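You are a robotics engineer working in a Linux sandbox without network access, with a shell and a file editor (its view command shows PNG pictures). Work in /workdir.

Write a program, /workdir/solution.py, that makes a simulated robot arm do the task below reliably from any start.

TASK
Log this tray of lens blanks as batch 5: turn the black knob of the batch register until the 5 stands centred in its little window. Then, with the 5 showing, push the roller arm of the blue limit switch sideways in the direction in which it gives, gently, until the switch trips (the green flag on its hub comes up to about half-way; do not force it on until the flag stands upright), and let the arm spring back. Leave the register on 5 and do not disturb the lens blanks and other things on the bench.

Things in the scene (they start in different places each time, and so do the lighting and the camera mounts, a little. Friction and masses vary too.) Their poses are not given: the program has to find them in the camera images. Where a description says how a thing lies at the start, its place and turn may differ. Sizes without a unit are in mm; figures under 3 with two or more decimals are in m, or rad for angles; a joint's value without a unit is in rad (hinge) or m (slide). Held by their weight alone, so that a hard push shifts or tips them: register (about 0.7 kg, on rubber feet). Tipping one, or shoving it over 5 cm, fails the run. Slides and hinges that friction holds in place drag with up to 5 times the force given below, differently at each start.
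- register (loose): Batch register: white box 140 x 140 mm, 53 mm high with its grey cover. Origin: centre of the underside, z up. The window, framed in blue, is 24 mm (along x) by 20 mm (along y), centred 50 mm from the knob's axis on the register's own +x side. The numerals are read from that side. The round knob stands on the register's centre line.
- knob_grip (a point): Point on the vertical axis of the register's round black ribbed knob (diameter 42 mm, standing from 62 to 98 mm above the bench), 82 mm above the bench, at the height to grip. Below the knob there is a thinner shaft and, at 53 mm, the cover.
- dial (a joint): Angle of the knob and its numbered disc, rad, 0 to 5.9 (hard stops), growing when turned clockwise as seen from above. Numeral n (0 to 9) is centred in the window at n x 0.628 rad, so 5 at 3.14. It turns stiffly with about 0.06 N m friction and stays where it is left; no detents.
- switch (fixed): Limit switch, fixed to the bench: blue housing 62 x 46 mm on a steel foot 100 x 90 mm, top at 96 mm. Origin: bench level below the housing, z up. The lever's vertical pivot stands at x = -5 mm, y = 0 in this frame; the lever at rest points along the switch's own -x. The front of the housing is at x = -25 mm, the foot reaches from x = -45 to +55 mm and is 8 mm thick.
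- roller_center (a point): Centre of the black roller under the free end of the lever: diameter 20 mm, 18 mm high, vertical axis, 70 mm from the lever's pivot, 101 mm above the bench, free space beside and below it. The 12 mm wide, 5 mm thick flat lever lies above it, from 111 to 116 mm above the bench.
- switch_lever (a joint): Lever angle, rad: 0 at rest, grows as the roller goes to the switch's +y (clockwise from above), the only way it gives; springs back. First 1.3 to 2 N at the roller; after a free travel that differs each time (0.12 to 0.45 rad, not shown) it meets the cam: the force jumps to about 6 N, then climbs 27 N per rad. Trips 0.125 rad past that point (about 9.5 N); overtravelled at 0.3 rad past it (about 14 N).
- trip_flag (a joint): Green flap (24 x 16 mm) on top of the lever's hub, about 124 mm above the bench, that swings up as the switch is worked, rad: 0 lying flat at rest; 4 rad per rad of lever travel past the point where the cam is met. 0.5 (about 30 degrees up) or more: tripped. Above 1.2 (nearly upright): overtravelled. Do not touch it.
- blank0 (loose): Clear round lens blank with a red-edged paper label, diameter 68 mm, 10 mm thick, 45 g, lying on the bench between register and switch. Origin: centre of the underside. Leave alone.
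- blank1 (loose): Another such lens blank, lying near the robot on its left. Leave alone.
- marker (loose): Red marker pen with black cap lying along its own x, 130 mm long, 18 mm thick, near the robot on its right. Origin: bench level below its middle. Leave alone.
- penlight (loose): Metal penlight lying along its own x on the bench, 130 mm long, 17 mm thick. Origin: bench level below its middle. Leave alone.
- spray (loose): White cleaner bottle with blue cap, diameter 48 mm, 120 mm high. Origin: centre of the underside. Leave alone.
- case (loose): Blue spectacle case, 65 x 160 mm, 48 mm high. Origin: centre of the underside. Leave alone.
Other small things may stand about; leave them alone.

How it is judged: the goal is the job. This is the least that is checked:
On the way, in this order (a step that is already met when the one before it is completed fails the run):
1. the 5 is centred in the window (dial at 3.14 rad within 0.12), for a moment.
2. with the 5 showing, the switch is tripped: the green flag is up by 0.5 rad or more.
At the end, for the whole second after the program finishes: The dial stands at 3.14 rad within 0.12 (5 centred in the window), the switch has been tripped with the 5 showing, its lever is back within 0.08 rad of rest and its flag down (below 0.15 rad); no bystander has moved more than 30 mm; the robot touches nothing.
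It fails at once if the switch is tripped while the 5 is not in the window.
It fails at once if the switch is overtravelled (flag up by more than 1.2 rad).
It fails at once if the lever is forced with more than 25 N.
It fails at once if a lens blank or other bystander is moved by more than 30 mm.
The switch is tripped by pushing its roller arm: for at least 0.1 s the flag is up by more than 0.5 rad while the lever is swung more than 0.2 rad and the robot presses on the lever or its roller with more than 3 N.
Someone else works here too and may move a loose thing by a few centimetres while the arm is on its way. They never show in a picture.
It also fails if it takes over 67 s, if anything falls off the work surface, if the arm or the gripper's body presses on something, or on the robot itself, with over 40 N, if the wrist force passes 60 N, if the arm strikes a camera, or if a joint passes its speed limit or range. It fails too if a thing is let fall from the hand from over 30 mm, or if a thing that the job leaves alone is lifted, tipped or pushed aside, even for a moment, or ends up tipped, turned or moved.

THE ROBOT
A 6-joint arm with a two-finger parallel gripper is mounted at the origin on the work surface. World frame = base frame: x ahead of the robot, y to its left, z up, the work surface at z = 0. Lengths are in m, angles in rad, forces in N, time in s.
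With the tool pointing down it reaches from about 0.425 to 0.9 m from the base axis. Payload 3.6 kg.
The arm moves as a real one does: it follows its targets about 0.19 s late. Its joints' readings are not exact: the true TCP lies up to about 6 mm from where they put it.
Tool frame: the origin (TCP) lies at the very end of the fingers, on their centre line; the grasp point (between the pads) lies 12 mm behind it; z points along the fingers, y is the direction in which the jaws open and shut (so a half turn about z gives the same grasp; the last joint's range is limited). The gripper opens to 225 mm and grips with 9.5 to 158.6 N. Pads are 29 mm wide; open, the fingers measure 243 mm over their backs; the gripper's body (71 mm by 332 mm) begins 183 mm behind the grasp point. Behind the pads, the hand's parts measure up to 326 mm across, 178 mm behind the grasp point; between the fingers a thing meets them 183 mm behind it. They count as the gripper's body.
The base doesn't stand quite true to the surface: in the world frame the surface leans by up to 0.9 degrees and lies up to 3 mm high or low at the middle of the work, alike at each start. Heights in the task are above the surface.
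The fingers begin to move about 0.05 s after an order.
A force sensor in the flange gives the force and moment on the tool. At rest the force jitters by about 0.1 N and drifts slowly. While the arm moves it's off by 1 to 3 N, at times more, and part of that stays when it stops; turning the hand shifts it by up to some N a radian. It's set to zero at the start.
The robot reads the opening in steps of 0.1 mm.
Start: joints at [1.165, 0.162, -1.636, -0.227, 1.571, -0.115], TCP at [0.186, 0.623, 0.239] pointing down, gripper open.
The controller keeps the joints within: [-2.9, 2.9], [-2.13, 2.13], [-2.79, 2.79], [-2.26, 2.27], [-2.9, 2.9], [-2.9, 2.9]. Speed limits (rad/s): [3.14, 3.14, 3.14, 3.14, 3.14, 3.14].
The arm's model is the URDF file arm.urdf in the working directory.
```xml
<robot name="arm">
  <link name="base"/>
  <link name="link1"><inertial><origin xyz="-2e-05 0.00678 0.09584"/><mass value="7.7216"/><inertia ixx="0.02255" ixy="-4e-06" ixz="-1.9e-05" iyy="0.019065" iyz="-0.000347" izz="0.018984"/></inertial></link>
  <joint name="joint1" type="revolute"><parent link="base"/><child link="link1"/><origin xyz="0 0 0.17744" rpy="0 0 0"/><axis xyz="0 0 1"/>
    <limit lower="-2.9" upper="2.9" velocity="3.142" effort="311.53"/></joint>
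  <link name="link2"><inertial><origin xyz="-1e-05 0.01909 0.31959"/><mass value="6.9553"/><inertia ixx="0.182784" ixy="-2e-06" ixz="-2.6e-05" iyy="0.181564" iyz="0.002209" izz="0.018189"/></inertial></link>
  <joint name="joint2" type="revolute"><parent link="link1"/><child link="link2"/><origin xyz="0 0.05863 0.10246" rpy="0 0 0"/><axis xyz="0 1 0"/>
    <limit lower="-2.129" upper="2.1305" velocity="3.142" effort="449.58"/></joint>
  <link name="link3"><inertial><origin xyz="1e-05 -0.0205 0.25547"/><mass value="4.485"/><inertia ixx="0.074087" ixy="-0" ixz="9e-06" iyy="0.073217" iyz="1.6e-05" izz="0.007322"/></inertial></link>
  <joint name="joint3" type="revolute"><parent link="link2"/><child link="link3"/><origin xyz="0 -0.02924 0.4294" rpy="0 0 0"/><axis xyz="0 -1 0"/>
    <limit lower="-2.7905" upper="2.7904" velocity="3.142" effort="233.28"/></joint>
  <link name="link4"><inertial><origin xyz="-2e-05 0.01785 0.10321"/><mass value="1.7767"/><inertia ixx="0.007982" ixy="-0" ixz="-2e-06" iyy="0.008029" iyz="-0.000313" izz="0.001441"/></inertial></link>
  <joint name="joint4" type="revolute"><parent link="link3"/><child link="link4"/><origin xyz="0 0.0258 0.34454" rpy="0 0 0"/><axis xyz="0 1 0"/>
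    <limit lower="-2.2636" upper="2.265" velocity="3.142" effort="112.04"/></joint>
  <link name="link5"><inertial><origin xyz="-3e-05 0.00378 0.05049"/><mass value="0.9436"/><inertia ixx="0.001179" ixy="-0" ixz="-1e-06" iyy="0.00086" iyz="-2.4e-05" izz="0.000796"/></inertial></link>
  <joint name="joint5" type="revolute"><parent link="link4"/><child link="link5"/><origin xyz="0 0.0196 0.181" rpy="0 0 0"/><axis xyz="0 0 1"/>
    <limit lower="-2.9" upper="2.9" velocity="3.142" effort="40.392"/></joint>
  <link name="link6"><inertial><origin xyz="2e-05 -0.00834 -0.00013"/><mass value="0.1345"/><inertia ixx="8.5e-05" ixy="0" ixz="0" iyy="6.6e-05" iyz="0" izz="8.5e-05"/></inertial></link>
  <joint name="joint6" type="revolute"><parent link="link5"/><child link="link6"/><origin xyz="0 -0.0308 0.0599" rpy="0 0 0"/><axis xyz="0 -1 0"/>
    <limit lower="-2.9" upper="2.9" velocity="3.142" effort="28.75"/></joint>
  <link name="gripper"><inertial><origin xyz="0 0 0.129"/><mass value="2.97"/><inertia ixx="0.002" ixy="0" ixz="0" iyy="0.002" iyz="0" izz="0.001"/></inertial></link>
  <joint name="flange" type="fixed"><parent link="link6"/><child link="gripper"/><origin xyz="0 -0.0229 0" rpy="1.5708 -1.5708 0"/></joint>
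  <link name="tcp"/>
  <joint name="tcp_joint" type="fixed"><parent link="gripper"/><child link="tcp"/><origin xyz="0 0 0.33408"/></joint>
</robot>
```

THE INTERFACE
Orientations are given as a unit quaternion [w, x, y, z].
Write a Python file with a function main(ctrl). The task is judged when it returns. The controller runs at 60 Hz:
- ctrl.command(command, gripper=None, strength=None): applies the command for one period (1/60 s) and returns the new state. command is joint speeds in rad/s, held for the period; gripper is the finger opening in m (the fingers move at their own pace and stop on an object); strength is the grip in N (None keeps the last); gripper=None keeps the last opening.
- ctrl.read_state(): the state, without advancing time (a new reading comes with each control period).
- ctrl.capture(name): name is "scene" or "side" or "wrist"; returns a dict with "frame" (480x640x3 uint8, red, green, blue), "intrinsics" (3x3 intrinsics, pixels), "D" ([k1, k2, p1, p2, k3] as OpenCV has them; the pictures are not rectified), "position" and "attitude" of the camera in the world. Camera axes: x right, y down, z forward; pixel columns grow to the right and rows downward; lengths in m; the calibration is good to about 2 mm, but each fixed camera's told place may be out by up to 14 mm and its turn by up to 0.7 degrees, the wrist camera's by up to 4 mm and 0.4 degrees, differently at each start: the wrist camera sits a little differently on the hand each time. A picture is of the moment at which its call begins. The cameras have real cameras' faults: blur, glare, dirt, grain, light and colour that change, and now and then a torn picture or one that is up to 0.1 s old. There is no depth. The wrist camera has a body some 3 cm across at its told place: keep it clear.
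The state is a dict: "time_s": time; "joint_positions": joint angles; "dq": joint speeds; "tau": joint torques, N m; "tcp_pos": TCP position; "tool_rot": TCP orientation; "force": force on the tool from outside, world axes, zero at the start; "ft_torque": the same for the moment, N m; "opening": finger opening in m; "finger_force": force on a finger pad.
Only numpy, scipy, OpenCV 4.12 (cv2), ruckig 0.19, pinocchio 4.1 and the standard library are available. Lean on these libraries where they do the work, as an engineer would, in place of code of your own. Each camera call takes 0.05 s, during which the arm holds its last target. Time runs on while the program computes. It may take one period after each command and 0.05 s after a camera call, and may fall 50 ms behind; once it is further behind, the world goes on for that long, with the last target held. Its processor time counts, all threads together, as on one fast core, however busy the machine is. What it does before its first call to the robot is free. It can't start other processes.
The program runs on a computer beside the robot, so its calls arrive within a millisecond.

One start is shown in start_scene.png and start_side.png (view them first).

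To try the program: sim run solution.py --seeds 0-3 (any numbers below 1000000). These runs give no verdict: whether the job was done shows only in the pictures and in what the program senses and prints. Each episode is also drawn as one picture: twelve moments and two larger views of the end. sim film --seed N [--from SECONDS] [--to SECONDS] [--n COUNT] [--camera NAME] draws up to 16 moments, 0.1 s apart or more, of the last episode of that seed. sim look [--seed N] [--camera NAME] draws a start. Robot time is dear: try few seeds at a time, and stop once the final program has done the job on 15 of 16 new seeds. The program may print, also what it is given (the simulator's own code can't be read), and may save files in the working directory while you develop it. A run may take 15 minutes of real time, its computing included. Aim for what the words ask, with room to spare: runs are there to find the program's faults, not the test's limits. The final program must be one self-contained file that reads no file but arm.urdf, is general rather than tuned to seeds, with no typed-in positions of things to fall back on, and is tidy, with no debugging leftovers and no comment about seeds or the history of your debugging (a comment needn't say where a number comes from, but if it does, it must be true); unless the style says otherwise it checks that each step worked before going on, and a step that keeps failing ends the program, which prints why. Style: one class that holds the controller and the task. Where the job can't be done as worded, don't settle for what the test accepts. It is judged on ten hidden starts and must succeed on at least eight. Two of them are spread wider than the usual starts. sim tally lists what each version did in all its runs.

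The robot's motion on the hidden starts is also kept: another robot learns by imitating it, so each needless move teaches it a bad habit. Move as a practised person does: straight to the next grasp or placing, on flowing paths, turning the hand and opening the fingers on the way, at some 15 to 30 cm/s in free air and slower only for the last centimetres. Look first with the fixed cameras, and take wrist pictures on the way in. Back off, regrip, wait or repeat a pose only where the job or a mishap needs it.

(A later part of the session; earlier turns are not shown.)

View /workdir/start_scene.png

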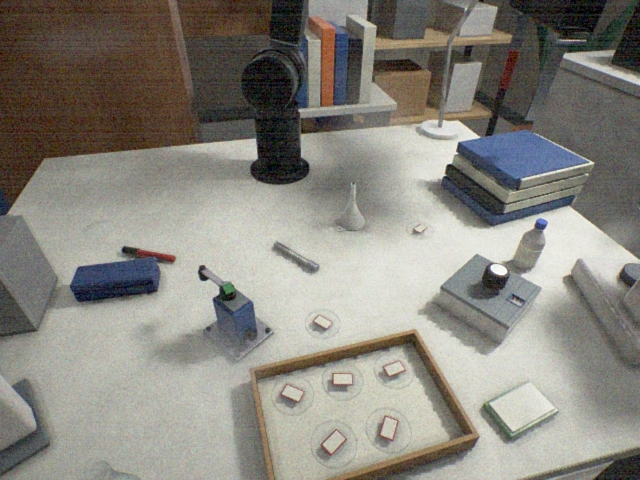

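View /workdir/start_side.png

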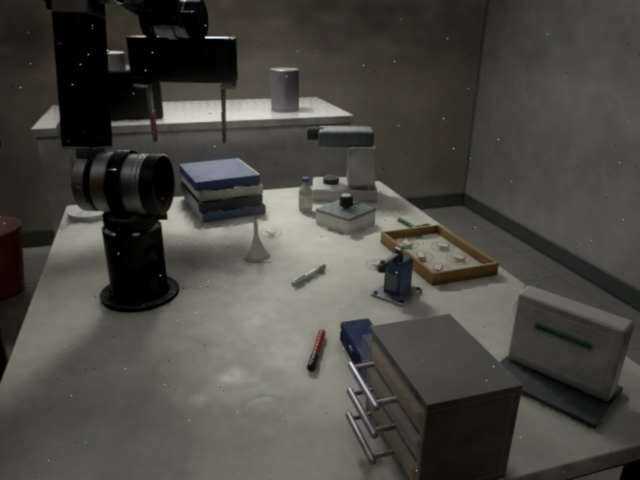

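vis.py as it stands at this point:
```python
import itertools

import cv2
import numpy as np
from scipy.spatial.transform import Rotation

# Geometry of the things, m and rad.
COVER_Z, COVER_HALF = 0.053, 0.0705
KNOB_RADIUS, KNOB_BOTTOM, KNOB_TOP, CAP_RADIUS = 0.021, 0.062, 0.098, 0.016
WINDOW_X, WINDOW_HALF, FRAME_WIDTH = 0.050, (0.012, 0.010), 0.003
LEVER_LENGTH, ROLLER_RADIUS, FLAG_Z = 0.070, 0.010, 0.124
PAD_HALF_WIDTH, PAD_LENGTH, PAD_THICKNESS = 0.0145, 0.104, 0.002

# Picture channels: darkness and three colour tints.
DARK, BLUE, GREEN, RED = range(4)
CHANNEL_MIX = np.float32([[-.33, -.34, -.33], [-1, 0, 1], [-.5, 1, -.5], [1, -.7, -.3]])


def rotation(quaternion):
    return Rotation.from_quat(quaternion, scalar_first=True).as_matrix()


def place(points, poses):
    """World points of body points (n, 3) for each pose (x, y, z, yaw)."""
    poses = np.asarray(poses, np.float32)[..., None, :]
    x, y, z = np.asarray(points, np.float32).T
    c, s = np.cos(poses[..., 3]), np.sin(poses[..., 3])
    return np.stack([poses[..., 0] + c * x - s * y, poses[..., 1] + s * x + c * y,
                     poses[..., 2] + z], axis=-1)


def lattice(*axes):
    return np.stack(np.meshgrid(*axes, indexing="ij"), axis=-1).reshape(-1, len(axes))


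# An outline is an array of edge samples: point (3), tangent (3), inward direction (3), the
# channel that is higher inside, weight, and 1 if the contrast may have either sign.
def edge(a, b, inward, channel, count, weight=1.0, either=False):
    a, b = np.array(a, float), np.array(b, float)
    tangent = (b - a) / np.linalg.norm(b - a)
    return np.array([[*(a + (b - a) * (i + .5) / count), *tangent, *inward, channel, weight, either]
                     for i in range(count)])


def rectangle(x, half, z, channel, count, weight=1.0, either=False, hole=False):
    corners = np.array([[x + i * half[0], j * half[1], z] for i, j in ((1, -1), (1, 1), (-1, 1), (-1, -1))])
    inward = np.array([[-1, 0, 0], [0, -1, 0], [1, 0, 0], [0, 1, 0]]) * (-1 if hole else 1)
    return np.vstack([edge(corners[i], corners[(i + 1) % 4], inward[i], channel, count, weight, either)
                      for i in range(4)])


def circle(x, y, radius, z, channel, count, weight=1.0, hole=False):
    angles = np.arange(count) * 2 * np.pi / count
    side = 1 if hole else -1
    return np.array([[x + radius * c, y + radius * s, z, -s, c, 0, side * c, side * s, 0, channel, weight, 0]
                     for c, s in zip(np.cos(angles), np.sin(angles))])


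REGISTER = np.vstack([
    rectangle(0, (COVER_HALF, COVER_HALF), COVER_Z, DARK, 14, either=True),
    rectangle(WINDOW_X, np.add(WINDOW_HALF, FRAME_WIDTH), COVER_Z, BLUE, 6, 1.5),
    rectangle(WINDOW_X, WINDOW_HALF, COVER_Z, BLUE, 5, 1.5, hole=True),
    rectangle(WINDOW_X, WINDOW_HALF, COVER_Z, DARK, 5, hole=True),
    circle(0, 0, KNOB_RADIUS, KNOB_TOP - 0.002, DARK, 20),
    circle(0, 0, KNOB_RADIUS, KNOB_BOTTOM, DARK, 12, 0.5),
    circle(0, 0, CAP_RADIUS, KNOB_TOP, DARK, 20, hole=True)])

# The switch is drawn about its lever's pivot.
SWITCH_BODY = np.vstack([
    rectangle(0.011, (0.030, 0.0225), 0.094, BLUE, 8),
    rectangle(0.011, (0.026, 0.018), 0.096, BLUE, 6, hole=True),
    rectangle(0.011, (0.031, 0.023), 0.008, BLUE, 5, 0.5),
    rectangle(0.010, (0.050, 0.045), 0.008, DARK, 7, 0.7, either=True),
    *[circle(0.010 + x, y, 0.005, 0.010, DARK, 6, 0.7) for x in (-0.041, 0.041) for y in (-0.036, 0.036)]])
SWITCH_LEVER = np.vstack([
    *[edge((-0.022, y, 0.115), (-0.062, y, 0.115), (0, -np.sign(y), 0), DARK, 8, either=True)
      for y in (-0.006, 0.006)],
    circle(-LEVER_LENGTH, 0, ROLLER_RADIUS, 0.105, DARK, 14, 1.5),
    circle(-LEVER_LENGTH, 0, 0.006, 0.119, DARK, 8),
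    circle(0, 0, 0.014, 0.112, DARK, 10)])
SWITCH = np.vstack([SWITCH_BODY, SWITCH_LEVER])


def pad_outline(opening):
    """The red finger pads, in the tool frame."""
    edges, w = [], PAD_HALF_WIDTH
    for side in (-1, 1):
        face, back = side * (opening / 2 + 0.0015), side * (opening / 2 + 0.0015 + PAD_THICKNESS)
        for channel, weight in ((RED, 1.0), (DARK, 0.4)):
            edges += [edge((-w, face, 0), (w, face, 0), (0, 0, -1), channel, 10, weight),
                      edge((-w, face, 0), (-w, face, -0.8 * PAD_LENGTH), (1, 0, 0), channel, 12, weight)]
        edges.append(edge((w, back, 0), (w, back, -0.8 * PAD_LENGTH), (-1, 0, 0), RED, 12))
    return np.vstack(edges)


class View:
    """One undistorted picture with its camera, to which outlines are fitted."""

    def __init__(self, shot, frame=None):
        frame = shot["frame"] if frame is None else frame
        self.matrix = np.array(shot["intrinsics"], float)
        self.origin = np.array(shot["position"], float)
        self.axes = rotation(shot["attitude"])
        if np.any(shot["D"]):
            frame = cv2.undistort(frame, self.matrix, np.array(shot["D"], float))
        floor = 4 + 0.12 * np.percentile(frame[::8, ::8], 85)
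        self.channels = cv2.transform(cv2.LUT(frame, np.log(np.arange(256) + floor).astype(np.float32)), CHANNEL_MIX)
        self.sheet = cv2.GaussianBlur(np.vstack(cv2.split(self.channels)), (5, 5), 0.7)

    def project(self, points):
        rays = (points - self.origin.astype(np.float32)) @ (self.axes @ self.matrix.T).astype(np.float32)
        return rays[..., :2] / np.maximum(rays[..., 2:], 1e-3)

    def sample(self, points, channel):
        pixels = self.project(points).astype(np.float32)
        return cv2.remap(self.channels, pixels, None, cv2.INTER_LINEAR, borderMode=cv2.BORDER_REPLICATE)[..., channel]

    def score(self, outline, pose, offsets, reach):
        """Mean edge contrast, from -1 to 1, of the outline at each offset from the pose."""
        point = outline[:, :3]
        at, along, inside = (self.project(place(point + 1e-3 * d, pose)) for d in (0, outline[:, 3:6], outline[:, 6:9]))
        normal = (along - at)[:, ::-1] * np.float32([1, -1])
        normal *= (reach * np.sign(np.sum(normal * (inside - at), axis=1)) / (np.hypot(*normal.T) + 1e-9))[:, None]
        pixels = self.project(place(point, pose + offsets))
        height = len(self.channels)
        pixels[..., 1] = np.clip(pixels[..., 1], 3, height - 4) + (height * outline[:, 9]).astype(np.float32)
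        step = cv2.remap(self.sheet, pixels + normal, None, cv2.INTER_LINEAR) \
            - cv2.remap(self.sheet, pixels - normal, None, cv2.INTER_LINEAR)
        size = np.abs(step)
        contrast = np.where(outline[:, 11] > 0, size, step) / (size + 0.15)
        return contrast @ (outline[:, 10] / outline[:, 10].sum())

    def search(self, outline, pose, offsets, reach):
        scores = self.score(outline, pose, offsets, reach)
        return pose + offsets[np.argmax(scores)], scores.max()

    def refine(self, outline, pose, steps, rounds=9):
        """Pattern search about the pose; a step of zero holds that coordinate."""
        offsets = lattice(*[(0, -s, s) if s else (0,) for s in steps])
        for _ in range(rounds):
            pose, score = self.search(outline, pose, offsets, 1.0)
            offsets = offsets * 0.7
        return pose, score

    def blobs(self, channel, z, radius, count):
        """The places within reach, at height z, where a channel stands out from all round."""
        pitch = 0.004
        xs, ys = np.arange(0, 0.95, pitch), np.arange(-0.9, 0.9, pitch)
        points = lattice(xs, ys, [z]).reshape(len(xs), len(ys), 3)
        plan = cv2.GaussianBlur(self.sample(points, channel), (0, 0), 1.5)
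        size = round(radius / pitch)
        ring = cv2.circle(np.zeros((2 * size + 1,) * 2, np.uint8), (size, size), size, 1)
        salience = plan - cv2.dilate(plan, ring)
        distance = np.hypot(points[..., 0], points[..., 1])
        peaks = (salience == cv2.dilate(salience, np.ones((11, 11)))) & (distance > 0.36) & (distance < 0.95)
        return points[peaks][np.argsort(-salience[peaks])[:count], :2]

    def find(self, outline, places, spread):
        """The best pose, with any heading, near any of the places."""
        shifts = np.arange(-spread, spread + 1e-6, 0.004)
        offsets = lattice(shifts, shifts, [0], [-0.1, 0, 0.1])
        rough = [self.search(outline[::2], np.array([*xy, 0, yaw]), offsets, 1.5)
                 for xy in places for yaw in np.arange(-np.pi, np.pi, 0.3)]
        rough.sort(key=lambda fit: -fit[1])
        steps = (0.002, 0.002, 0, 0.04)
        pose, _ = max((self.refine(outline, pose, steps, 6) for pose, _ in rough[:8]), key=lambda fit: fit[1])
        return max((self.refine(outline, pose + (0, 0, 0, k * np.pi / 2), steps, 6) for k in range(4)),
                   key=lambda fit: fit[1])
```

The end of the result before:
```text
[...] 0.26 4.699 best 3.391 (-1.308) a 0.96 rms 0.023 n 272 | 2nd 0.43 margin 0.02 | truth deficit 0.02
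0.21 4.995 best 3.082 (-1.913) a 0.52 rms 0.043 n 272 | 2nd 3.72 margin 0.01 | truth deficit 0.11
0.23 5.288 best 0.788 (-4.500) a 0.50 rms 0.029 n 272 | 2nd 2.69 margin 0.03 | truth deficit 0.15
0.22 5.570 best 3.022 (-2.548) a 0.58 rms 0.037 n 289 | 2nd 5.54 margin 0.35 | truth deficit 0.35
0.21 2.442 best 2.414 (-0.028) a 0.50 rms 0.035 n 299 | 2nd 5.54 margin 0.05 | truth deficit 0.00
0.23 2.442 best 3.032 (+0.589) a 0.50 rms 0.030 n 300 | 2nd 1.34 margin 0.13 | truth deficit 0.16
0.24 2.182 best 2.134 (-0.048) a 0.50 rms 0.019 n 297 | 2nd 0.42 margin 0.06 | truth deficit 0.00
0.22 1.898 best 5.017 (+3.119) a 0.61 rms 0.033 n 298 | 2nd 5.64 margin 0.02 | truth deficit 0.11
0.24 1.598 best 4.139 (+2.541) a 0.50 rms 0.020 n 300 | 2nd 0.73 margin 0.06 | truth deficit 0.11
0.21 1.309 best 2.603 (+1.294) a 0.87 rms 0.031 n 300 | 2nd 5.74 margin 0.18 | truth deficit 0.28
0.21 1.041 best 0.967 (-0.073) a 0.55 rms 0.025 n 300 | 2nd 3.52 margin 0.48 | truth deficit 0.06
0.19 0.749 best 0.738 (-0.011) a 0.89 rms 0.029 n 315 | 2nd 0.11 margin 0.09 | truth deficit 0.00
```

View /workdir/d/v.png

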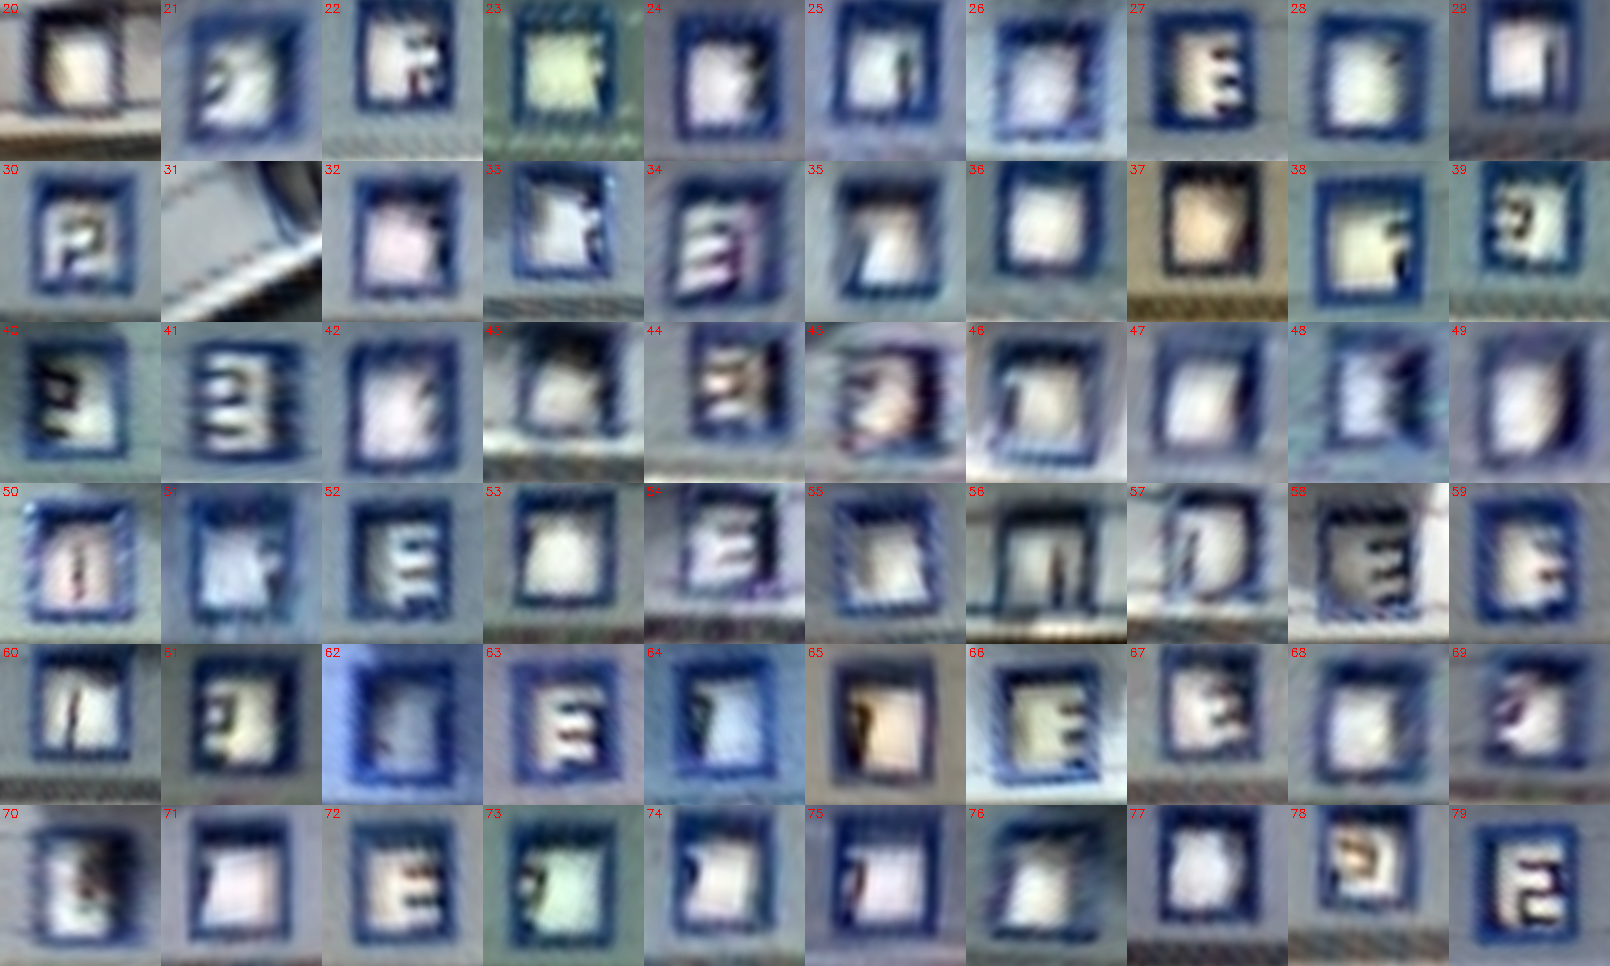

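```bash
cd /workdir; cat > solution.py <<'E'
"""Set the batch register to 5, then trip the limit switch.

The scene camera finds both things; the wrist camera, whose mounting is corrected from its view
of the finger pads, tracks them on the way in. The knob is pressed down while it is turned, so
that the register stays put, and the numerals are read as they pass the window. The lever is
pushed along its arc under force control, and the flag is checked in a wrist picture.

Poses are (x, y, z, yaw); the tool always points down. Units are m, rad, N and s.
"""
from collections import deque, namedtuple

import cv2
import numpy as np
import pinocchio as pin
import ruckig
from scipy.spatial.transform import Rotation

PERIOD = 1 / 60

# The register, about its knob's axis.
COVER_Z, COVER_HALF, DISC_Z = 0.053, 0.0705, 0.049
KNOB_RADIUS, KNOB_BOTTOM, KNOB_TOP, CAP_RADIUS = 0.021, 0.062, 0.098, 0.016
WINDOW_X, WINDOW_HALF, FRAME_WIDTH = 0.050, np.array([0.012, 0.010]), 0.003
NUMERAL_HALF, NUMERAL_PITCH = (0.0044, 0.007), np.pi / 5
DIAL_GOAL, DIAL_STOP, DIAL_TOLERANCE = 5 * NUMERAL_PITCH, 5.9, 0.04

# The switch, about its lever's pivot.
LEVER_LENGTH, ROLLER_RADIUS = 0.070, 0.010
FLAG_Z, FLAG_HINGE, FLAG_LENGTH, FLAG_HALF_WIDTH = 0.124, -0.006, 0.024, 0.008

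# The fingers.
PAD_HALF_WIDTH, PAD_LENGTH, PAD_INSET, PAD_THICKNESS, TIP_THICKNESS = 0.0145, 0.104, 0.0015, 0.002, 0.007

# How the job is done.
CRUISE_Z, GRIP_Z, PUSH_Z = 0.170, 0.073, 0.085
OPEN, GRIP_FORCE, PRESS_FORCE, PRESS_GAIN = 0.080, 45.0, 14.0, 1e-4
TWIST_RANGE = (-1.65, 1.5)  # Hand headings, from the register's, that keep the window in sight.
WRIST_RANGE = 2.7
STANDOFF, FULL_SWING = -0.16, 0.95
CAM_FORCE, TRIP_FORCE, PUSH_STIFFNESS = 4.5, 11.0, 22.0
FLAG_GOAL, FLAG_TRIPPED = 0.75, 0.6
WEAK_FIT, GOOD_FIT = 0.16, 0.24
ATTEMPTS = 3

# Picture channels, from the logarithms of red, green and blue: darkness and three tints.
DARK, BLUE, GREEN, RED = range(4)
CHANNEL_MIX = np.float32([[-0.33, -0.34, -0.33], [-1, 0, 1], [-0.5, 1, -0.5], [1, -0.7, -0.3]])

View = namedtuple("View", "channels sheet origin projection state")
Planner = namedtuple("Planner", "generator input output")


class StepFailed(Exception):
    """A step of the job could not be done."""


# ---------------------------------------------------------------------------------- geometry

def rotation(quaternion):
    return Rotation.from_quat(quaternion, scalar_first=True).as_matrix()


def wrap(angle):
    return (angle + np.pi) % (2 * np.pi) - np.pi


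def hand_yaw(state):
    axes = rotation(state["tool_rot"])
    return np.arctan2(axes[1, 0], axes[0, 0])


def lattice(*axes):
    return np.stack(np.meshgrid(*axes, indexing="ij"), axis=-1).reshape(-1, len(axes))


def place(points, poses):
    """World positions of body points (n, 3), for one pose or for each of many."""
    poses = np.asarray(poses, np.float32)[..., None, :]
    x, y, z = np.asarray(points, np.float32).T
    c, s = np.cos(poses[..., 3]), np.sin(poses[..., 3])
    return np.stack([poses[..., 0] + c * x - s * y, poses[..., 1] + s * x + c * y, poses[..., 2] + z], axis=-1)


def push_pose(switch, swing):
    """Tool pose that lays the back of a shut finger on the roller of a lever swung so far."""
    frame = np.r_[switch[:3], switch[3] - swing]
    tip = place([(-LEVER_LENGTH - 0.002, -ROLLER_RADIUS - TIP_THICKNESS, PUSH_Z)], frame)[0]
    return np.r_[tip, frame[3]]


def make_planner(position, speed, acceleration, jerk):
    count = len(position)
    planner = Planner(ruckig.Ruckig(count, PERIOD), ruckig.InputParameter(count), ruckig.OutputParameter(count))
    planner.input.current_position = planner.input.target_position = position
    planner.input.max_velocity, planner.input.max_acceleration, planner.input.max_jerk = speed, acceleration, jerk
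    return planner


def remaining(planner):
    return np.abs(np.subtract(planner.input.target_position, planner.input.current_position)).max()


# ---------------------------------------------------------------------------------- outlines
# An outline is an array of edge samples, each: point (3), tangent (3), inward direction (3), the
# channel that is higher inside, weight, and 1 if the contrast may have either sign.

def edge(start, end, inward, channel, count, weight=1.0, either=False):
    start, span = np.array(start, float), np.subtract(end, start)
    return np.array([[*(start + span * (i + 0.5) / count), *span / np.linalg.norm(span), *inward,
                      channel, weight, either] for i in range(count)])


def rectangle(x, half, z, channel, count, weight=1.0, either=False, hole=False):
    corners = [(x + i * half[0], j * half[1], z) for i, j in ((1, -1), (1, 1), (-1, 1), (-1, -1))]
    inward = np.array([[-1, 0, 0], [0, -1, 0], [1, 0, 0], [0, 1, 0]]) * (-1 if hole else 1)
    return np.vstack([edge(corners[i], corners[(i + 1) % 4], inward[i], channel, count, weight, either)
                      for i in range(4)])


def circle(x, y, radius, z, channel, count, weight=1.0, hole=False):
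    angles = np.arange(count) * 2 * np.pi / count
    side = 1 if hole else -1
    return np.array([[x + radius * c, y + radius * s, z, -s, c, 0, side * c, side * s, 0, channel, weight, 0]
                     for c, s in zip(np.cos(angles), np.sin(angles))])


REGISTER = np.vstack([
    rectangle(0, (COVER_HALF, COVER_HALF), COVER_Z, DARK, 14, either=True),
    rectangle(WINDOW_X, WINDOW_HALF + FRAME_WIDTH, COVER_Z, BLUE, 6, 1.5),
    rectangle(WINDOW_X, WINDOW_HALF, COVER_Z, BLUE, 5, 1.5, hole=True),
    circle(0, 0, KNOB_RADIUS, KNOB_TOP - 0.002, DARK, 20),
    circle(0, 0, KNOB_RADIUS, KNOB_BOTTOM, DARK, 12, 0.5),
    circle(0, 0, CAP_RADIUS, KNOB_TOP, DARK, 20, hole=True)])

HOUSING = np.vstack([
    rectangle(0.011, (0.030, 0.0225), 0.094, BLUE, 8),  # top
    rectangle(0.011, (0.026, 0.018), 0.096, BLUE, 6, hole=True),  # lid
    rectangle(0.011, (0.031, 0.023), 0.008, BLUE, 5, 0.5),  # bottom
    rectangle(0.010, (0.050, 0.045), 0.008, DARK, 7, 0.7, either=True),  # foot
    *[circle(0.010 + x, y, 0.005, 0.010, DARK, 6, 0.7) for x in (-0.041, 0.041) for y in (-0.036, 0.036)]])

LEVER = np.vstack([
    *[edge((-0.022, y, 0.115), (-0.062, y, 0.115), (0, -np.sign(y), 0), DARK, 8, either=True)
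      for y in (-0.006, 0.006)],
    circle(-LEVER_LENGTH, 0, ROLLER_RADIUS, 0.105, DARK, 14, 1.5),
    circle(-LEVER_LENGTH, 0, 0.006, 0.119, DARK, 8),  # roller pin
    circle(0, 0, 0.014, 0.112, DARK, 10)])  # hub

SWITCH = np.vstack([HOUSING, LEVER])

# Per thing: outline, then the channel, height and clear radius of the spot that marks it.
THINGS = {"register": (REGISTER, DARK, 0.080, 0.045), "switch": (SWITCH, GREEN, FLAG_Z, 0.025)}


def pad_outline(opening):
    """The red finger pads, in the tool frame."""
    edges, x, z = [], PAD_HALF_WIDTH, -0.8 * PAD_LENGTH
    for side in (-1, 1):
        face = side * (opening / 2 + PAD_INSET)
        back = face + side * PAD_THICKNESS
        for channel, weight in ((RED, 1.0), (DARK, 0.4)):
            edges += [edge((-x, face, 0), (x, face, 0), (0, 0, -1), channel, 10, weight),
                      edge((-x, face, 0), (-x, face, z), (1, 0, 0), channel, 12, weight)]
        edges.append(edge((x, back, 0), (x, back, z), (-1, 0, 0), RED, 12))
    return np.vstack(edges)


def flag_outline(angle):
    """The green flag, raised by an angle."""
    along, y = np.array([np.cos(angle), 0, np.sin(angle)]), np.array([0, FLAG_HALF_WIDTH, 0])
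    hinge = np.array([FLAG_HINGE, 0, FLAG_Z])
    tip = hinge + FLAG_LENGTH * along
    return np.vstack([edge(hinge - y, hinge + y, along, GREEN, 8), edge(tip - y, tip + y, -along, GREEN, 8),
                      edge(hinge - y, tip - y, (0, 1, 0), GREEN, 4), edge(hinge + y, tip + y, (0, -1, 0), GREEN, 4)])


FLAG_ANGLES = np.arange(0, 1.35, 0.05)
FLAGS = [flag_outline(angle) for angle in FLAG_ANGLES]


# ---------------------------------------------------------------------------------- vision

def make_view(shot, state):
    frame, matrix = shot["frame"], np.array(shot["intrinsics"], float)
    if np.any(shot["D"]):
        frame = cv2.undistort(frame, matrix, np.array(shot["D"], float))
    floor = 4 + 0.12 * np.percentile(frame[::8, ::8], 85)
    channels = cv2.transform(cv2.LUT(frame, np.log(np.arange(256) + floor).astype(np.float32)), CHANNEL_MIX)
    sheet = cv2.GaussianBlur(np.vstack(cv2.split(channels)), (5, 5), 0.7)
    projection = np.float32(rotation(shot["attitude"]) @ matrix.T)
    return View(channels, sheet, np.float32(shot["position"]), projection, state)


def project(view, points):
    rays = (np.float32(points) - view.origin).reshape(-1, 3) @ view.projection
    return (rays[:, :2] / np.maximum(rays[:, 2:], 1e-3)).reshape(*points.shape[:-1], 2)


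def sample(view, points, channel):
    return cv2.remap(view.channels, project(view, points), None, cv2.INTER_LINEAR,
                     borderMode=cv2.BORDER_REPLICATE)[..., channel]


def search(view, outline, pose, offsets, reach=1.0):
    """The best of the offset poses, and the outline's mean edge contrast there (-1 to 1)."""
    point, height = outline[:, :3], len(view.channels)
    at, along, inside = (project(view, place(point + 1e-3 * d, pose)) for d in (0, outline[:, 3:6], outline[:, 6:9]))
    normal = (along - at)[:, ::-1] * np.float32([1, -1])
    normal *= (reach * np.sign(np.sum(normal * (inside - at), axis=1)) / (np.hypot(*normal.T) + 1e-9))[:, None]
    pixels = project(view, place(point, pose + offsets))
    pixels[..., 1] = np.clip(pixels[..., 1], 3, height - 4) + np.float32(height * outline[:, 9])
    step = (cv2.remap(view.sheet, pixels + normal, None, cv2.INTER_LINEAR, borderMode=cv2.BORDER_REPLICATE)
            - cv2.remap(view.sheet, pixels - normal, None, cv2.INTER_LINEAR, borderMode=cv2.BORDER_REPLICATE))
    contrast = np.where(outline[:, 11] > 0, np.abs(step), step) / (np.abs(step) + 0.15)
    scores = contrast @ np.float32(outline[:, 10] / outline[:, 10].sum())
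    return pose + offsets[np.argmax(scores)], float(scores.max())


def refine(view, outline, pose, steps, rounds=8):
    """Pattern search about a pose; a step of zero holds that coordinate."""
    offsets = lattice(*[(0, -step, step) if step else (0,) for step in steps])
    for i in range(rounds):
        pose, score = search(view, outline, pose, offsets * 0.7 ** i)
    return pose, score


def rough_fit(view, outline, pose, spread):
    shifts = np.arange(-spread, spread + 1e-6, 0.004)
    return search(view, outline[::2], pose, lattice(shifts, shifts, [0], [-0.1, 0, 0.1]), 1.5)


def spots(view, channel, z, radius):
    """Places within reach, at height z, where a channel stands out from all round; best first."""
    pitch = 0.004
    xs, ys = np.arange(0, 0.95, pitch), np.arange(-0.9, 0.9, pitch)
    points = lattice(xs, ys, [z]).reshape(len(xs), len(ys), 3)
    plan = cv2.GaussianBlur(sample(view, points, channel), (0, 0), 1.5)
    size = round(radius / pitch)
    ring = cv2.circle(np.zeros((2 * size + 1,) * 2, np.uint8), (size, size), size, 1)
    salience = plan - cv2.dilate(plan, ring)
    distance = np.hypot(points[..., 0], points[..., 1])
    peaks = (salience == cv2.dilate(salience, np.ones((11, 11)))) & (distance > 0.36) & (distance < 0.95)
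    return points[peaks][np.argsort(-salience[peaks]), :2]


def find(view, name, count, near=None):
    """Pose and score of a thing with any heading, tried at its likeliest few places."""
    outline, *spot = THINGS[name]
    places = [xy for xy in spots(view, *spot) if near is None or np.hypot(*(xy - near[:2])) < 0.1][:count]
    fits = [rough_fit(view, outline, np.array([*xy, 0, yaw]), 0.016)
            for xy in places for yaw in np.arange(-np.pi, np.pi, 0.3)]
    if not fits:
        return near, 0.0

    def merit(fit):
        """A near tie goes to the heading that points away from the robot."""
        (x, y, _, yaw), score = fit
        return score + 0.025 * np.cos(yaw - np.arctan2(y, x))

    steps = (0.002, 0.002, 0, 0.04)
    pose, _ = max((refine(view, outline, pose, steps, 5) for pose, _ in sorted(fits, key=merit)[-6:]), key=merit)
    return max((refine(view, outline, pose + (0, 0, 0, k * np.pi / 2), steps, 5) for k in range(4)), key=merit)


def track(view, name, pose):
    """Pose and score of a thing last known at a pose, from a close view."""
    outline, steps = THINGS[name][0], (0.002, 0.002, 0.004, 0.03)
    fitted, score = refine(view, outline, rough_fit(view, outline, pose, 0.032)[0], steps)
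    rivals = [fitted + (0, 0, 0, k * np.pi / 2) for k in (1, 2, 3)]
    rivals = [rival for rival in rivals if search(view, outline, rival, np.zeros((1, 4)))[1] > score + 0.05]
    if score < GOOD_FIT:
        rivals.append(find(view, name, 1, near=pose)[0])
    for rival in rivals:
        rival, rival_score = refine(view, outline, rival, steps)
        if rival_score > score + 0.03:
            fitted, score = rival, rival_score
    return fitted, score


def mount_error(view):
    """How far the wrist camera sits from its told place, in the tool frame, and the fit's score."""
    axes, told = rotation(view.state["tool_rot"]), np.r_[view.state["tcp_pos"], 0]
    outline = pad_outline(view.state["opening"])
    outline[:, :9] = (outline[:, :9].reshape(-1, 3) @ axes.T).reshape(-1, 9)
    shifts = np.arange(-0.006, 0.0061, 0.002)
    seen, _ = search(view, outline, told, lattice(shifts, shifts, [0], [0]), 1.5)
    seen, score = refine(view, outline, seen, (0.001, 0.001, 0.002, 0))
    return axes.T @ (told - seen)[:3], score


def flag_angle(view, switch, swing):
    """How far the flag is up, with the lever swung by about so much, and the fit's score."""
    shifts = np.arange(-0.004, 0.0041, 0.001)
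    offsets = lattice(shifts, shifts, [0], [-0.15, 0, 0.15])
    pose, _ = max((search(view, flag, switch - (0, 0, 0, swing), offsets) for flag in FLAGS[::4]), key=lambda f: f[1])
    scores = [refine(view, flag, pose, (0.001, 0.0005, 0, 0), 4)[1] for flag in FLAGS]
    return FLAG_ANGLES[np.argmax(scores)], max(scores)


# ---------------------------------------------------------------------------------- the dial

DIAL_ANGLES = np.linspace(0, 2 * np.pi, 630, endpoint=False)
WINDOW_POINTS = lattice(WINDOW_X + np.arange(-11, 12) * 1e-3, np.arange(-12, 13) * 1e-3, [DISC_Z])


def draw_window_templates():
    """The ink at the window points for each dial angle; the numerals have seven segments."""
    segments = {"a": [(-1, 1), (1, 1)], "b": [(1, 1), (1, 0)], "c": [(1, 0), (1, -1)], "d": [(-1, -1), (1, -1)],
                "e": [(-1, 0), (-1, -1)], "f": [(-1, 1), (-1, 0)], "g": [(-1, 0), (1, 0)]}
    pitch, centre = 0.0002, 350
    disc = np.zeros((2 * centre + 1,) * 2, np.float32)
    for number, names in enumerate("abcdef bc abdeg abcdg bcfg acdfg acdefg abc abcdefg abcdfg".split()):
        for name in names:
            ends = [(WINDOW_X - up * NUMERAL_HALF[1], right * NUMERAL_HALF[0], 0) for right, up in segments[name]]
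            ends = place(ends, (0, 0, 0, number * NUMERAL_PITCH))[:, :2] / pitch + centre
            cv2.polylines(disc, [np.int32(np.round(ends * 16))], False, 1, 6, shift=4)
    disc = cv2.GaussianBlur(disc, (0, 0), 0.0011 / pitch)
    pixels = place(WINDOW_POINTS, lattice([0], [0], [0], DIAL_ANGLES))[..., :2] / pitch + centre
    return cv2.remap(disc, np.float32(pixels), None, cv2.INTER_LINEAR)


WINDOW_TEMPLATES = draw_window_templates()


def read_window(view, register):
    """Log-likelihood of each dial angle, at most 0, or None if the window is hidden."""
    eye = place([view.origin - register[:3]], (0, 0, 0, -register[3]))[0]
    at_cover = WINDOW_POINTS + (eye - WINDOW_POINTS) * (COVER_Z - DISC_Z) / (eye[2] - DISC_Z)
    offset = at_cover[:, :2] - (WINDOW_X, 0)
    points = place(WINDOW_POINTS, register)[:, None]
    rays = points + (view.origin - points) * np.linspace(0, 0.5, 26)[:, None]
    x, y, z = ((rays - view.state["tcp_pos"]) @ rotation(view.state["tool_rot"])).T
    finger = (np.abs(x) < PAD_HALF_WIDTH + 0.003) & (z < 0.003) \
        & (np.abs(np.abs(y) - view.state["opening"] / 2 - 0.004) < 0.007)
    visible = np.all(np.abs(offset) < WINDOW_HALF - 0.0012, axis=1) & ~finger.any(axis=0)
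    if visible.sum() < 260:
        return None

    # Uneven light and the shadows of the window's rim are taken out of picture and templates alike.
    u, v = offset[visible].T
    rims = [(WINDOW_HALF[0] + side * u) / 0.003 for side in (-1, 1)] \
        + [(WINDOW_HALF[1] + side * v) / width for side in (-1, 1) for width in (0.003, 0.005)]
    shading = np.linalg.qr(np.column_stack([np.ones_like(u), u, v, u * u, v * v, u * v,
                                            *[np.exp(-rim ** 2) for rim in rims]]))[0]
    shifted = np.stack([place(WINDOW_POINTS[visible] + (dx, 0, 0), register) for dx in (-0.0006, 0, 0.0006)])
    seen, ink = (rows - rows @ shading @ shading.T
                 for rows in (sample(view, shifted, DARK), WINDOW_TEMPLATES[:, visible]))
    overlap, power = seen @ ink.T, np.sum(ink ** 2, axis=1) + 1e-9
    gain = np.clip(overlap / power, 0.35, 2.0)
    misfit = np.min(1 + gain * (gain * power - 2 * overlap) / (np.sum(seen ** 2, axis=1)[:, None] + 1e-9), axis=0)
    return np.maximum(-10 * np.log(misfit / misfit.min()), -12)


def likeliest(evidence):
    """The best dial angle, and its lead over every distinctly different one."""
    best = DIAL_ANGLES[np.argmax(evidence)]
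    return best, evidence.max() - evidence[np.abs(wrap(DIAL_ANGLES - best)) > 0.2].max()


# ---------------------------------------------------------------------------------- the job

class BatchLogger:
    """Holds the controller and does the job.

    The tool's target is the sum of smooth motions that may overlap: travel (radius, bearing,
    height and yaw), a dip onto the work, the sink that presses the knob and the lever's swing.
    """

    def __init__(self, ctrl):
        cv2.setNumThreads(1)
        self.model = pin.buildModelFromUrdf("arm.urdf")
        self.data, self.tcp = self.model.createData(), self.model.getFrameId("tcp")
        self.ctrl = ctrl
        self.state = ctrl.read_state()
        self.joints = np.array(self.state["joint_positions"])
        x, y, z = self.state["tcp_pos"]
        self.travel = make_planner([np.hypot(x, y), np.arctan2(y, x), z, hand_yaw(self.state)],
                                   [0.2, 0.5, 0.15, 1.4], [0.5, 1.1, 0.5, 3.0], [3.0, 6.0, 3.0, 15.0])
        self.dip = make_planner([0.0], [0.16], [0.6], [4.0])
        self.swing = make_planner([STANDOFF], [0.45], [3.0], [30.0])
        self.sink = 0.0
        self.opening = OPEN
        self.forces = deque(maxlen=6)
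        self.poses = {}
        self.mount_errors = []
        self.evidence = np.zeros_like(DIAL_ANGLES)

    def run(self):
        self.survey()
        self.set_dial()
        self.trip_switch()
        print("Done: the register shows 5, and the switch was tripped and has sprung back.")

    # ------------------------------------------------------------------------------ motion

    def step(self):
        """Advance all motions by one control period."""
        for planner in (self.travel, self.dip, self.swing):
            planner.generator.update(planner.input, planner.output)
            planner.output.pass_to_input(planner.input)
        pose = self.travel_pose() + (0, 0, self.dip.input.current_position[0] - self.sink, 0)
        swing = self.swing.input.current_position[0]
        if swing != STANDOFF:
            pose += push_pose(self.poses["switch"], swing) - push_pose(self.poses["switch"], STANDOFF)
        speeds = np.clip((self.solve_joints(pose) - self.joints) / PERIOD, -2.5, 2.5)
        self.joints = self.joints + speeds * PERIOD
        self.state = self.ctrl.command(speeds, gripper=self.opening, strength=GRIP_FORCE)
        self.forces.append(self.state["force"])

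    def step_until(self, condition, timeout):
        for _ in range(round(timeout / PERIOD)):
            if condition():
                return True
            self.step()
        return False

    def solve_joints(self, pose):
        c, s = np.cos(pose[3]), np.sin(pose[3])
        attitude, joints = np.array([[c, s, 0], [s, -c, 0], [0, 0, -1]]), self.joints.copy()
        for _ in range(2):
            jacobian = pin.computeFrameJacobian(self.model, self.data, joints, self.tcp, pin.LOCAL_WORLD_ALIGNED)
            frame = pin.updateFramePlacement(self.model, self.data, self.tcp)
            error = np.r_[pose[:3] - frame.translation, pin.log3(attitude @ frame.rotation.T)]
            joints += np.linalg.solve(jacobian, error)
        if np.any(np.abs(joints) > self.model.upperPositionLimit - 0.01):
            raise StepFailed("the work lies beyond the range of the arm's joints")
        return joints

    def travel_pose(self):
        radius, bearing, z, yaw = self.travel.input.current_position
        return np.array([radius * np.cos(bearing), radius * np.sin(bearing), z, yaw])

    def travel_to(self, xy, yaw):
        """Head for a place at cruising height, with a yaw as near as the last joint allows."""
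        bearing = np.arctan2(xy[1], xy[0])
        yaw = np.clip(yaw, bearing - WRIST_RANGE - 0.2, bearing + WRIST_RANGE - 0.1)
        self.travel.input.target_position = [np.hypot(*xy), bearing, CRUISE_Z, yaw]

    def dip_to(self, z):
        self.dip.input.target_position = [z - CRUISE_Z]

    def height(self):
        return self.travel_pose()[2] + self.dip.input.current_position[0]

    def force(self):
        return np.mean(self.forces, axis=0)

    # ------------------------------------------------------------------------------ looking

    def remember(self, name, pose):
        """Keep a thing's pose, with its yaw within half a turn of its bearing."""
        bearing = np.arctan2(pose[1], pose[0])
        self.poses[name] = np.r_[pose[:3], bearing + wrap(pose[3] - bearing)]

    def survey(self):
        """Find the register and the switch with the fixed cameras."""
        for camera in ("scene", "side", "scene"):
            shots = [self.ctrl.capture(camera) for _ in range(3)]
            a, b, c = (shot["frame"] for shot in shots)
            median = np.maximum(np.minimum(a, b), np.minimum(np.maximum(a, b), c))
            view = make_view({**shots[0], "frame": median}, self.state)
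            for name, count in (("register", 5), ("switch", 2)):
                if name not in self.poses:
                    pose, score = find(view, name, count)
                    if score > WEAK_FIT:
                        self.remember(name, pose)
            if len(self.poses) == len(THINGS):
                return
        raise StepFailed(f"the fixed cameras do not show the {' or the '.join(THINGS.keys() - self.poses.keys())}")

    def wrist_view(self, calibrate=False):
        """A wrist picture, with the camera's place corrected from the pads seen so far."""
        self.state = self.ctrl.read_state()
        view = make_view(self.ctrl.capture("wrist"), self.state)
        if calibrate:
            error, score = mount_error(view)
            if score > GOOD_FIT:
                self.mount_errors.append(error)
        if not self.mount_errors:
            return view
        correction = rotation(self.state["tool_rot"]) @ np.median(self.mount_errors, axis=0)
        return view._replace(origin=np.float32(view.origin + correction))

    def approach(self, name, goal, clear_z):
        """Travel to the tool pose goal() and come down on it, tracking the thing on the way.

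        The fingertips stay above clear_z until the thing has been seen from close by and they
        are lined up with it.
        """
        sightings, close, next_look = deque(maxlen=3), False, 0.0
        deadline = self.state["time_s"] + 9
        while self.state["time_s"] < deadline:
            target = goal()
            self.travel_to(target[:2], target[3])
            distance = np.hypot(*(target - self.travel_pose())[:2])
            if close and distance < 0.008:
                self.dip_to(target[2])
                if remaining(self.dip) < 0.004 and remaining(self.travel) < 0.002:
                    return
            else:
                self.dip_to(clear_z if sightings and distance < 0.05 else CRUISE_Z)
            self.step()

            lag = np.hypot(*(target[:2] - self.state["tcp_pos"][:2]))
            if lag > 0.27 or self.state["time_s"] < next_look or (close and self.height() < clear_z - 0.02):
                continue
            next_look = self.state["time_s"] + 0.3
            view = self.wrist_view(calibrate=name == "register")
            pose, score = track(view, name, self.poses[name])
            if score < WEAK_FIT:
                continue
            # A picture may be late, so only a jump too big for that shows that the thing was moved.
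            pose[3] = self.poses[name][3] + wrap(pose[3] - self.poses[name][3])
            jump = np.abs(pose - self.poses[name])
            if np.hypot(*jump[:2]) > 0.006 + 0.4 * lag or jump[3] > 0.3:
                sightings.clear()
            sightings.append(pose)
            self.remember(name, np.median(sightings, axis=0))
            close = lag < 0.08
            if name == "register" and lag < 0.2:
                reading = read_window(view, pose)
                if reading is not None:
                    self.evidence = 0.5 * self.evidence + reading
        raise StepFailed(f"the wrist camera could not line the hand up with the {name}")

    # ------------------------------------------------------------------------------ the register

    def set_dial(self):
        for _ in range(ATTEMPTS):
            self.approach("register", self.grip_pose, KNOB_TOP + 0.02)
            done = self.grip_knob() and self.turn_knob()
            self.release_knob()
            if done:
                return
        raise StepFailed("the 5 could not be centred in the window")

    def needed_turn(self, evidence):
        """The clockwise turn to the 5, and whether it is known. Unread, the register counts up."""
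        dial, lead = likeliest(evidence)
        if lead < 5:
            return np.pi, False
        return DIAL_GOAL - (dial if dial < DIAL_STOP + 0.2 else dial - 2 * np.pi), True

    def grip_pose(self):
        x, y, z, yaw = self.poses["register"]
        twist = np.clip(self.needed_turn(self.evidence)[0], *TWIST_RANGE)
        return np.array([x, y, GRIP_Z + np.clip(z, -0.006, 0.006), yaw + twist])

    def grip_knob(self):
        self.opening = 0.02
        self.step_until(lambda: self.state["opening"] < 2 * KNOB_RADIUS + 0.008, 1.0)
        self.free_force = self.force()
        held = self.step_until(lambda: self.state["finger_force"] > 0.8 * GRIP_FORCE, 1.0)
        return held and abs(self.state["opening"] - 2 * KNOB_RADIUS) < 0.006

    def press_for(self, duration):
        """Keep the register pressed on the bench; returns the pressing force."""
        for _ in range(round(duration / PERIOD)):
            press = self.state["force"][2] - self.free_force[2]
            self.sink = np.clip(self.sink + PRESS_GAIN * (PRESS_FORCE - press) * PERIOD, -0.004, 0.008)
            self.step()
        return self.force()[2] - self.free_force[2]

    def turn_knob(self):
        """Turn the held knob until the 5 is seen centred; False if that needs a new grip.

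        While the knob is held, the dial angle plus the hand's twist against the register stays
        the same, so all readings are gathered as evidence of the dial angle at the first twist.
        """
        xy, start = self.travel_pose()[:2], self.poses["register"]
        first_twist = wrap(hand_yaw(self.state) - start[3])
        for _ in range(15):
            if self.press_for(0.1) > 0.5 * PRESS_FORCE:
                break
        else:
            return False

        def turned(evidence, angle):
            return np.interp(DIAL_ANGLES - angle, DIAL_ANGLES, evidence, period=2 * np.pi)

        gathered, twist, rests = self.evidence, first_twist, 0
        while rests < 4:
            turn, known = self.needed_turn(gathered)
            self.travel_to(xy, self.poses["register"][3] + np.clip(first_twist - turn, *TWIST_RANGE))
            self.press_for(0.3 if known else 0.15)
            resting = remaining(self.travel) < 0.015 and abs(self.state["dq"][5]) < 0.1
            rests += resting
            view = self.wrist_view()
            register, score = refine(view, REGISTER, rough_fit(view, REGISTER, self.poses["register"], 0.004)[0],
                                     (0.001, 0.001, 0.002, 0.03))
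            if score < WEAK_FIT:
                continue
            twist = wrap(hand_yaw(view.state) - register[3])
            if resting:
                self.remember("register", register)
            reading = read_window(view, register)
            if reading is not None:
                gathered = 0.8 * gathered + turned(reading, twist - first_twist)
            self.evidence = turned(gathered, first_twist - twist)
            if resting and reading is not None:
                error, known = self.needed_turn(0.3 * self.evidence + reading)
                if known and abs(error) < DIAL_TOLERANCE:
                    return True
            if abs(register[3] - start[3]) > 0.35:
                break
        return False

    def release_knob(self):
        """Open the fingers and start to rise; returns once they are clear of the knob."""
        self.opening = OPEN
        if not self.step_until(lambda: self.state["opening"] > 2 * KNOB_RADIUS + 0.008, 1.0):
            raise StepFailed("the fingers do not let go of the knob")
        self.dip_to(CRUISE_Z)
        while self.height() < KNOB_TOP + 0.012:
            self.sink *= 0.8
            self.step()
        self.sink = 0.0

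    # ------------------------------------------------------------------------------ the switch

    def trip_switch(self):
        self.opening = 0.0
        for _ in range(ATTEMPTS):
            self.approach("switch", self.standoff_pose, FLAG_Z + 0.016)
            tripped = self.push_lever()
            self.let_lever_back()
            if tripped:
                return
        raise StepFailed("the switch did not trip")

    def standoff_pose(self):
        return push_pose(self.poses["switch"], STANDOFF)

    def lever_force(self):
        """The gripper reports the mean over its two fingers, of which one pushes."""
        return 2 * self.state["finger_force"]

    def lever_swing(self):
        return wrap(self.poses["switch"][3] - hand_yaw(self.state))

    def push_to(self, force):
        """Swing the lever through its free travel and on to a force; False if it never comes."""
        self.swing.input.max_velocity = [0.45]
        limit, target = FULL_SWING, FULL_SWING
        for _ in range(round(5 / PERIOD)):
            load, swing = self.lever_force(), self.lever_swing()
            if load > force - 0.3:
                return True
            if load > CAM_FORCE:
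                limit = min(limit, swing + 0.32)
                target = min(limit, swing + (force - load) / PUSH_STIFFNESS)
            if swing > limit - 0.005:
                break
            self.swing.input.target_position = [target]
            self.step()
        return False

    def push_lever(self):
        if not self.push_to(TRIP_FORCE):
            return False
        view = self.wrist_view()
        self.flag = flag_angle(view, self.poses["switch"], self.lever_swing() - 0.1)
        return True

    def let_lever_back(self):
        self.swing.input.max_velocity = [0.9]
        self.swing.input.target_position = [STANDOFF]
        self.step_until(lambda: remaining(self.swing) < 0.08, 3.0)
        self.dip_to(CRUISE_Z)
        self.step_until(lambda: self.state["tcp_pos"][2] > CRUISE_Z - 0.004, 3.0)


def main(ctrl):
    try:
        BatchLogger(ctrl).run()
    except StepFailed as failure:
        print(f"Stopped: {failure}.")
E
cat > mk.py <<'E'
# builds dev.py = solution.py + logging
s=open('solution.py').read()
s+='''

import pickle,time,os
_T0=[0]
def _wrapf(name,fmt):
    f=globals()[name]
    def g(*a,**k):
        t=time.process_time();r=f(*a,**k);_EV.append('%.2f %s %s [%dms]'%(_C[0].t,name,fmt(a,r),1e3*(time.process_time()-t)));return r
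    globals()[name]=g
_EV=[];_C=[None]
_wrapf('find',lambda a,r:'%s %s %.2f'%(a[1],np.round(r[0],4),r[1]))
_wrapf('track',lambda a,r:'%s %s %.2f tcp %s'%(a[1],np.round(r[0],4),r[1],np.round(a[0].state['tcp_pos'],3)))
_wrapf('mount_error',lambda a,r:'%s %.2f'%(np.round(r[0]*1e3,1),r[1]))
_wrapf('read_window',lambda a,r:'%s psi %.2f '%(np.round(a[1],4),wrap(hand_yaw(a[0].state)-a[1][3]))+('hidden' if r is None else '%.3f lead %.1f'%likeliest(r)))
_wrapf('flag_angle',lambda a,r:'%.2f %.2f'%r)
for _n in 'approach grip_knob turn_knob release_knob push_to let_lever_back'.split():
    def _mk(f,n):
        def g(self,*a,**k):
            r=f(self,*a,**k);_EV.append('%.2f == %s -> %s'%(_C[0].t,n,r));return r
        return g
    if hasattr(BatchLogger,_n):setattr(BatchLogger,_n,_mk(getattr(BatchLogger,_n),_n))
class _P:
    def __init__(s,c):s.c=c;s.log=[];s.pics=[];s.t=0
    def read_state(s):s.st=s.c.read_state();s.t=s.st['time_s'];return s.st
    def command(s,v,**k):
        s.st=s.c.command(v,**k);s.t=s.st['time_s'];s.log.append((v,s.st,s.b.sink));return s.st
    def capture(s,n):
        c=s.c.capture(n);s.pics.append(dict(c,name=n,state=s.st));return c
def main(ctrl):
    p=_P(ctrl);_C[0]=p;b=BatchLogger(p);p.b=b
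    try:b.run()
    except StepFailed as e:print('Stopped:',e);_EV.append('Stopped: %s'%e)
    finally:
        T=p.t
        for n in('scene','wrist'):p.capture(n)
        pos=p.pics[0]['position'];tag='%d_%d_%d'%tuple(np.abs(np.round(np.array(pos)*1e4)))
        pickle.dump((p.log,p.pics[-60:] if len(p.pics)>60 else p.pics,_EV),open('d/run_%s.pkl'%tag,'wb'));print(tag,'T=%.1f'%T)
'''
open('dev.py','w').write(s)
E
cat > show.py <<'E'
import pickle,sys,glob,os,numpy as np
from solution import *
f=glob.glob('d/run_%s*'%sys.argv[1])[0] if len(sys.argv)>1 and sys.argv[1]!='-' else max(glob.glob('d/run_*'),key=os.path.getmtime)
log,pics,ev=pickle.load(open(f,'rb'));print(f);print('\n'.join(ev))
if len(sys.argv)>2:
  for v,s,k in log[::int(sys.argv[2])]:print('%.2f'%s['time_s'],np.round(s['tcp_pos'],4),'%.3f'%hand_yaw(s),np.round(s['force'],1),'%.3f'%s['ft_torque'][2],'%.4f %.2f'%(s['opening'],s['finger_force']),'%.2f'%(k*1e3))
E
python3 mk.py; sim run dev.py --seeds 1; python3 show.py - 8
```

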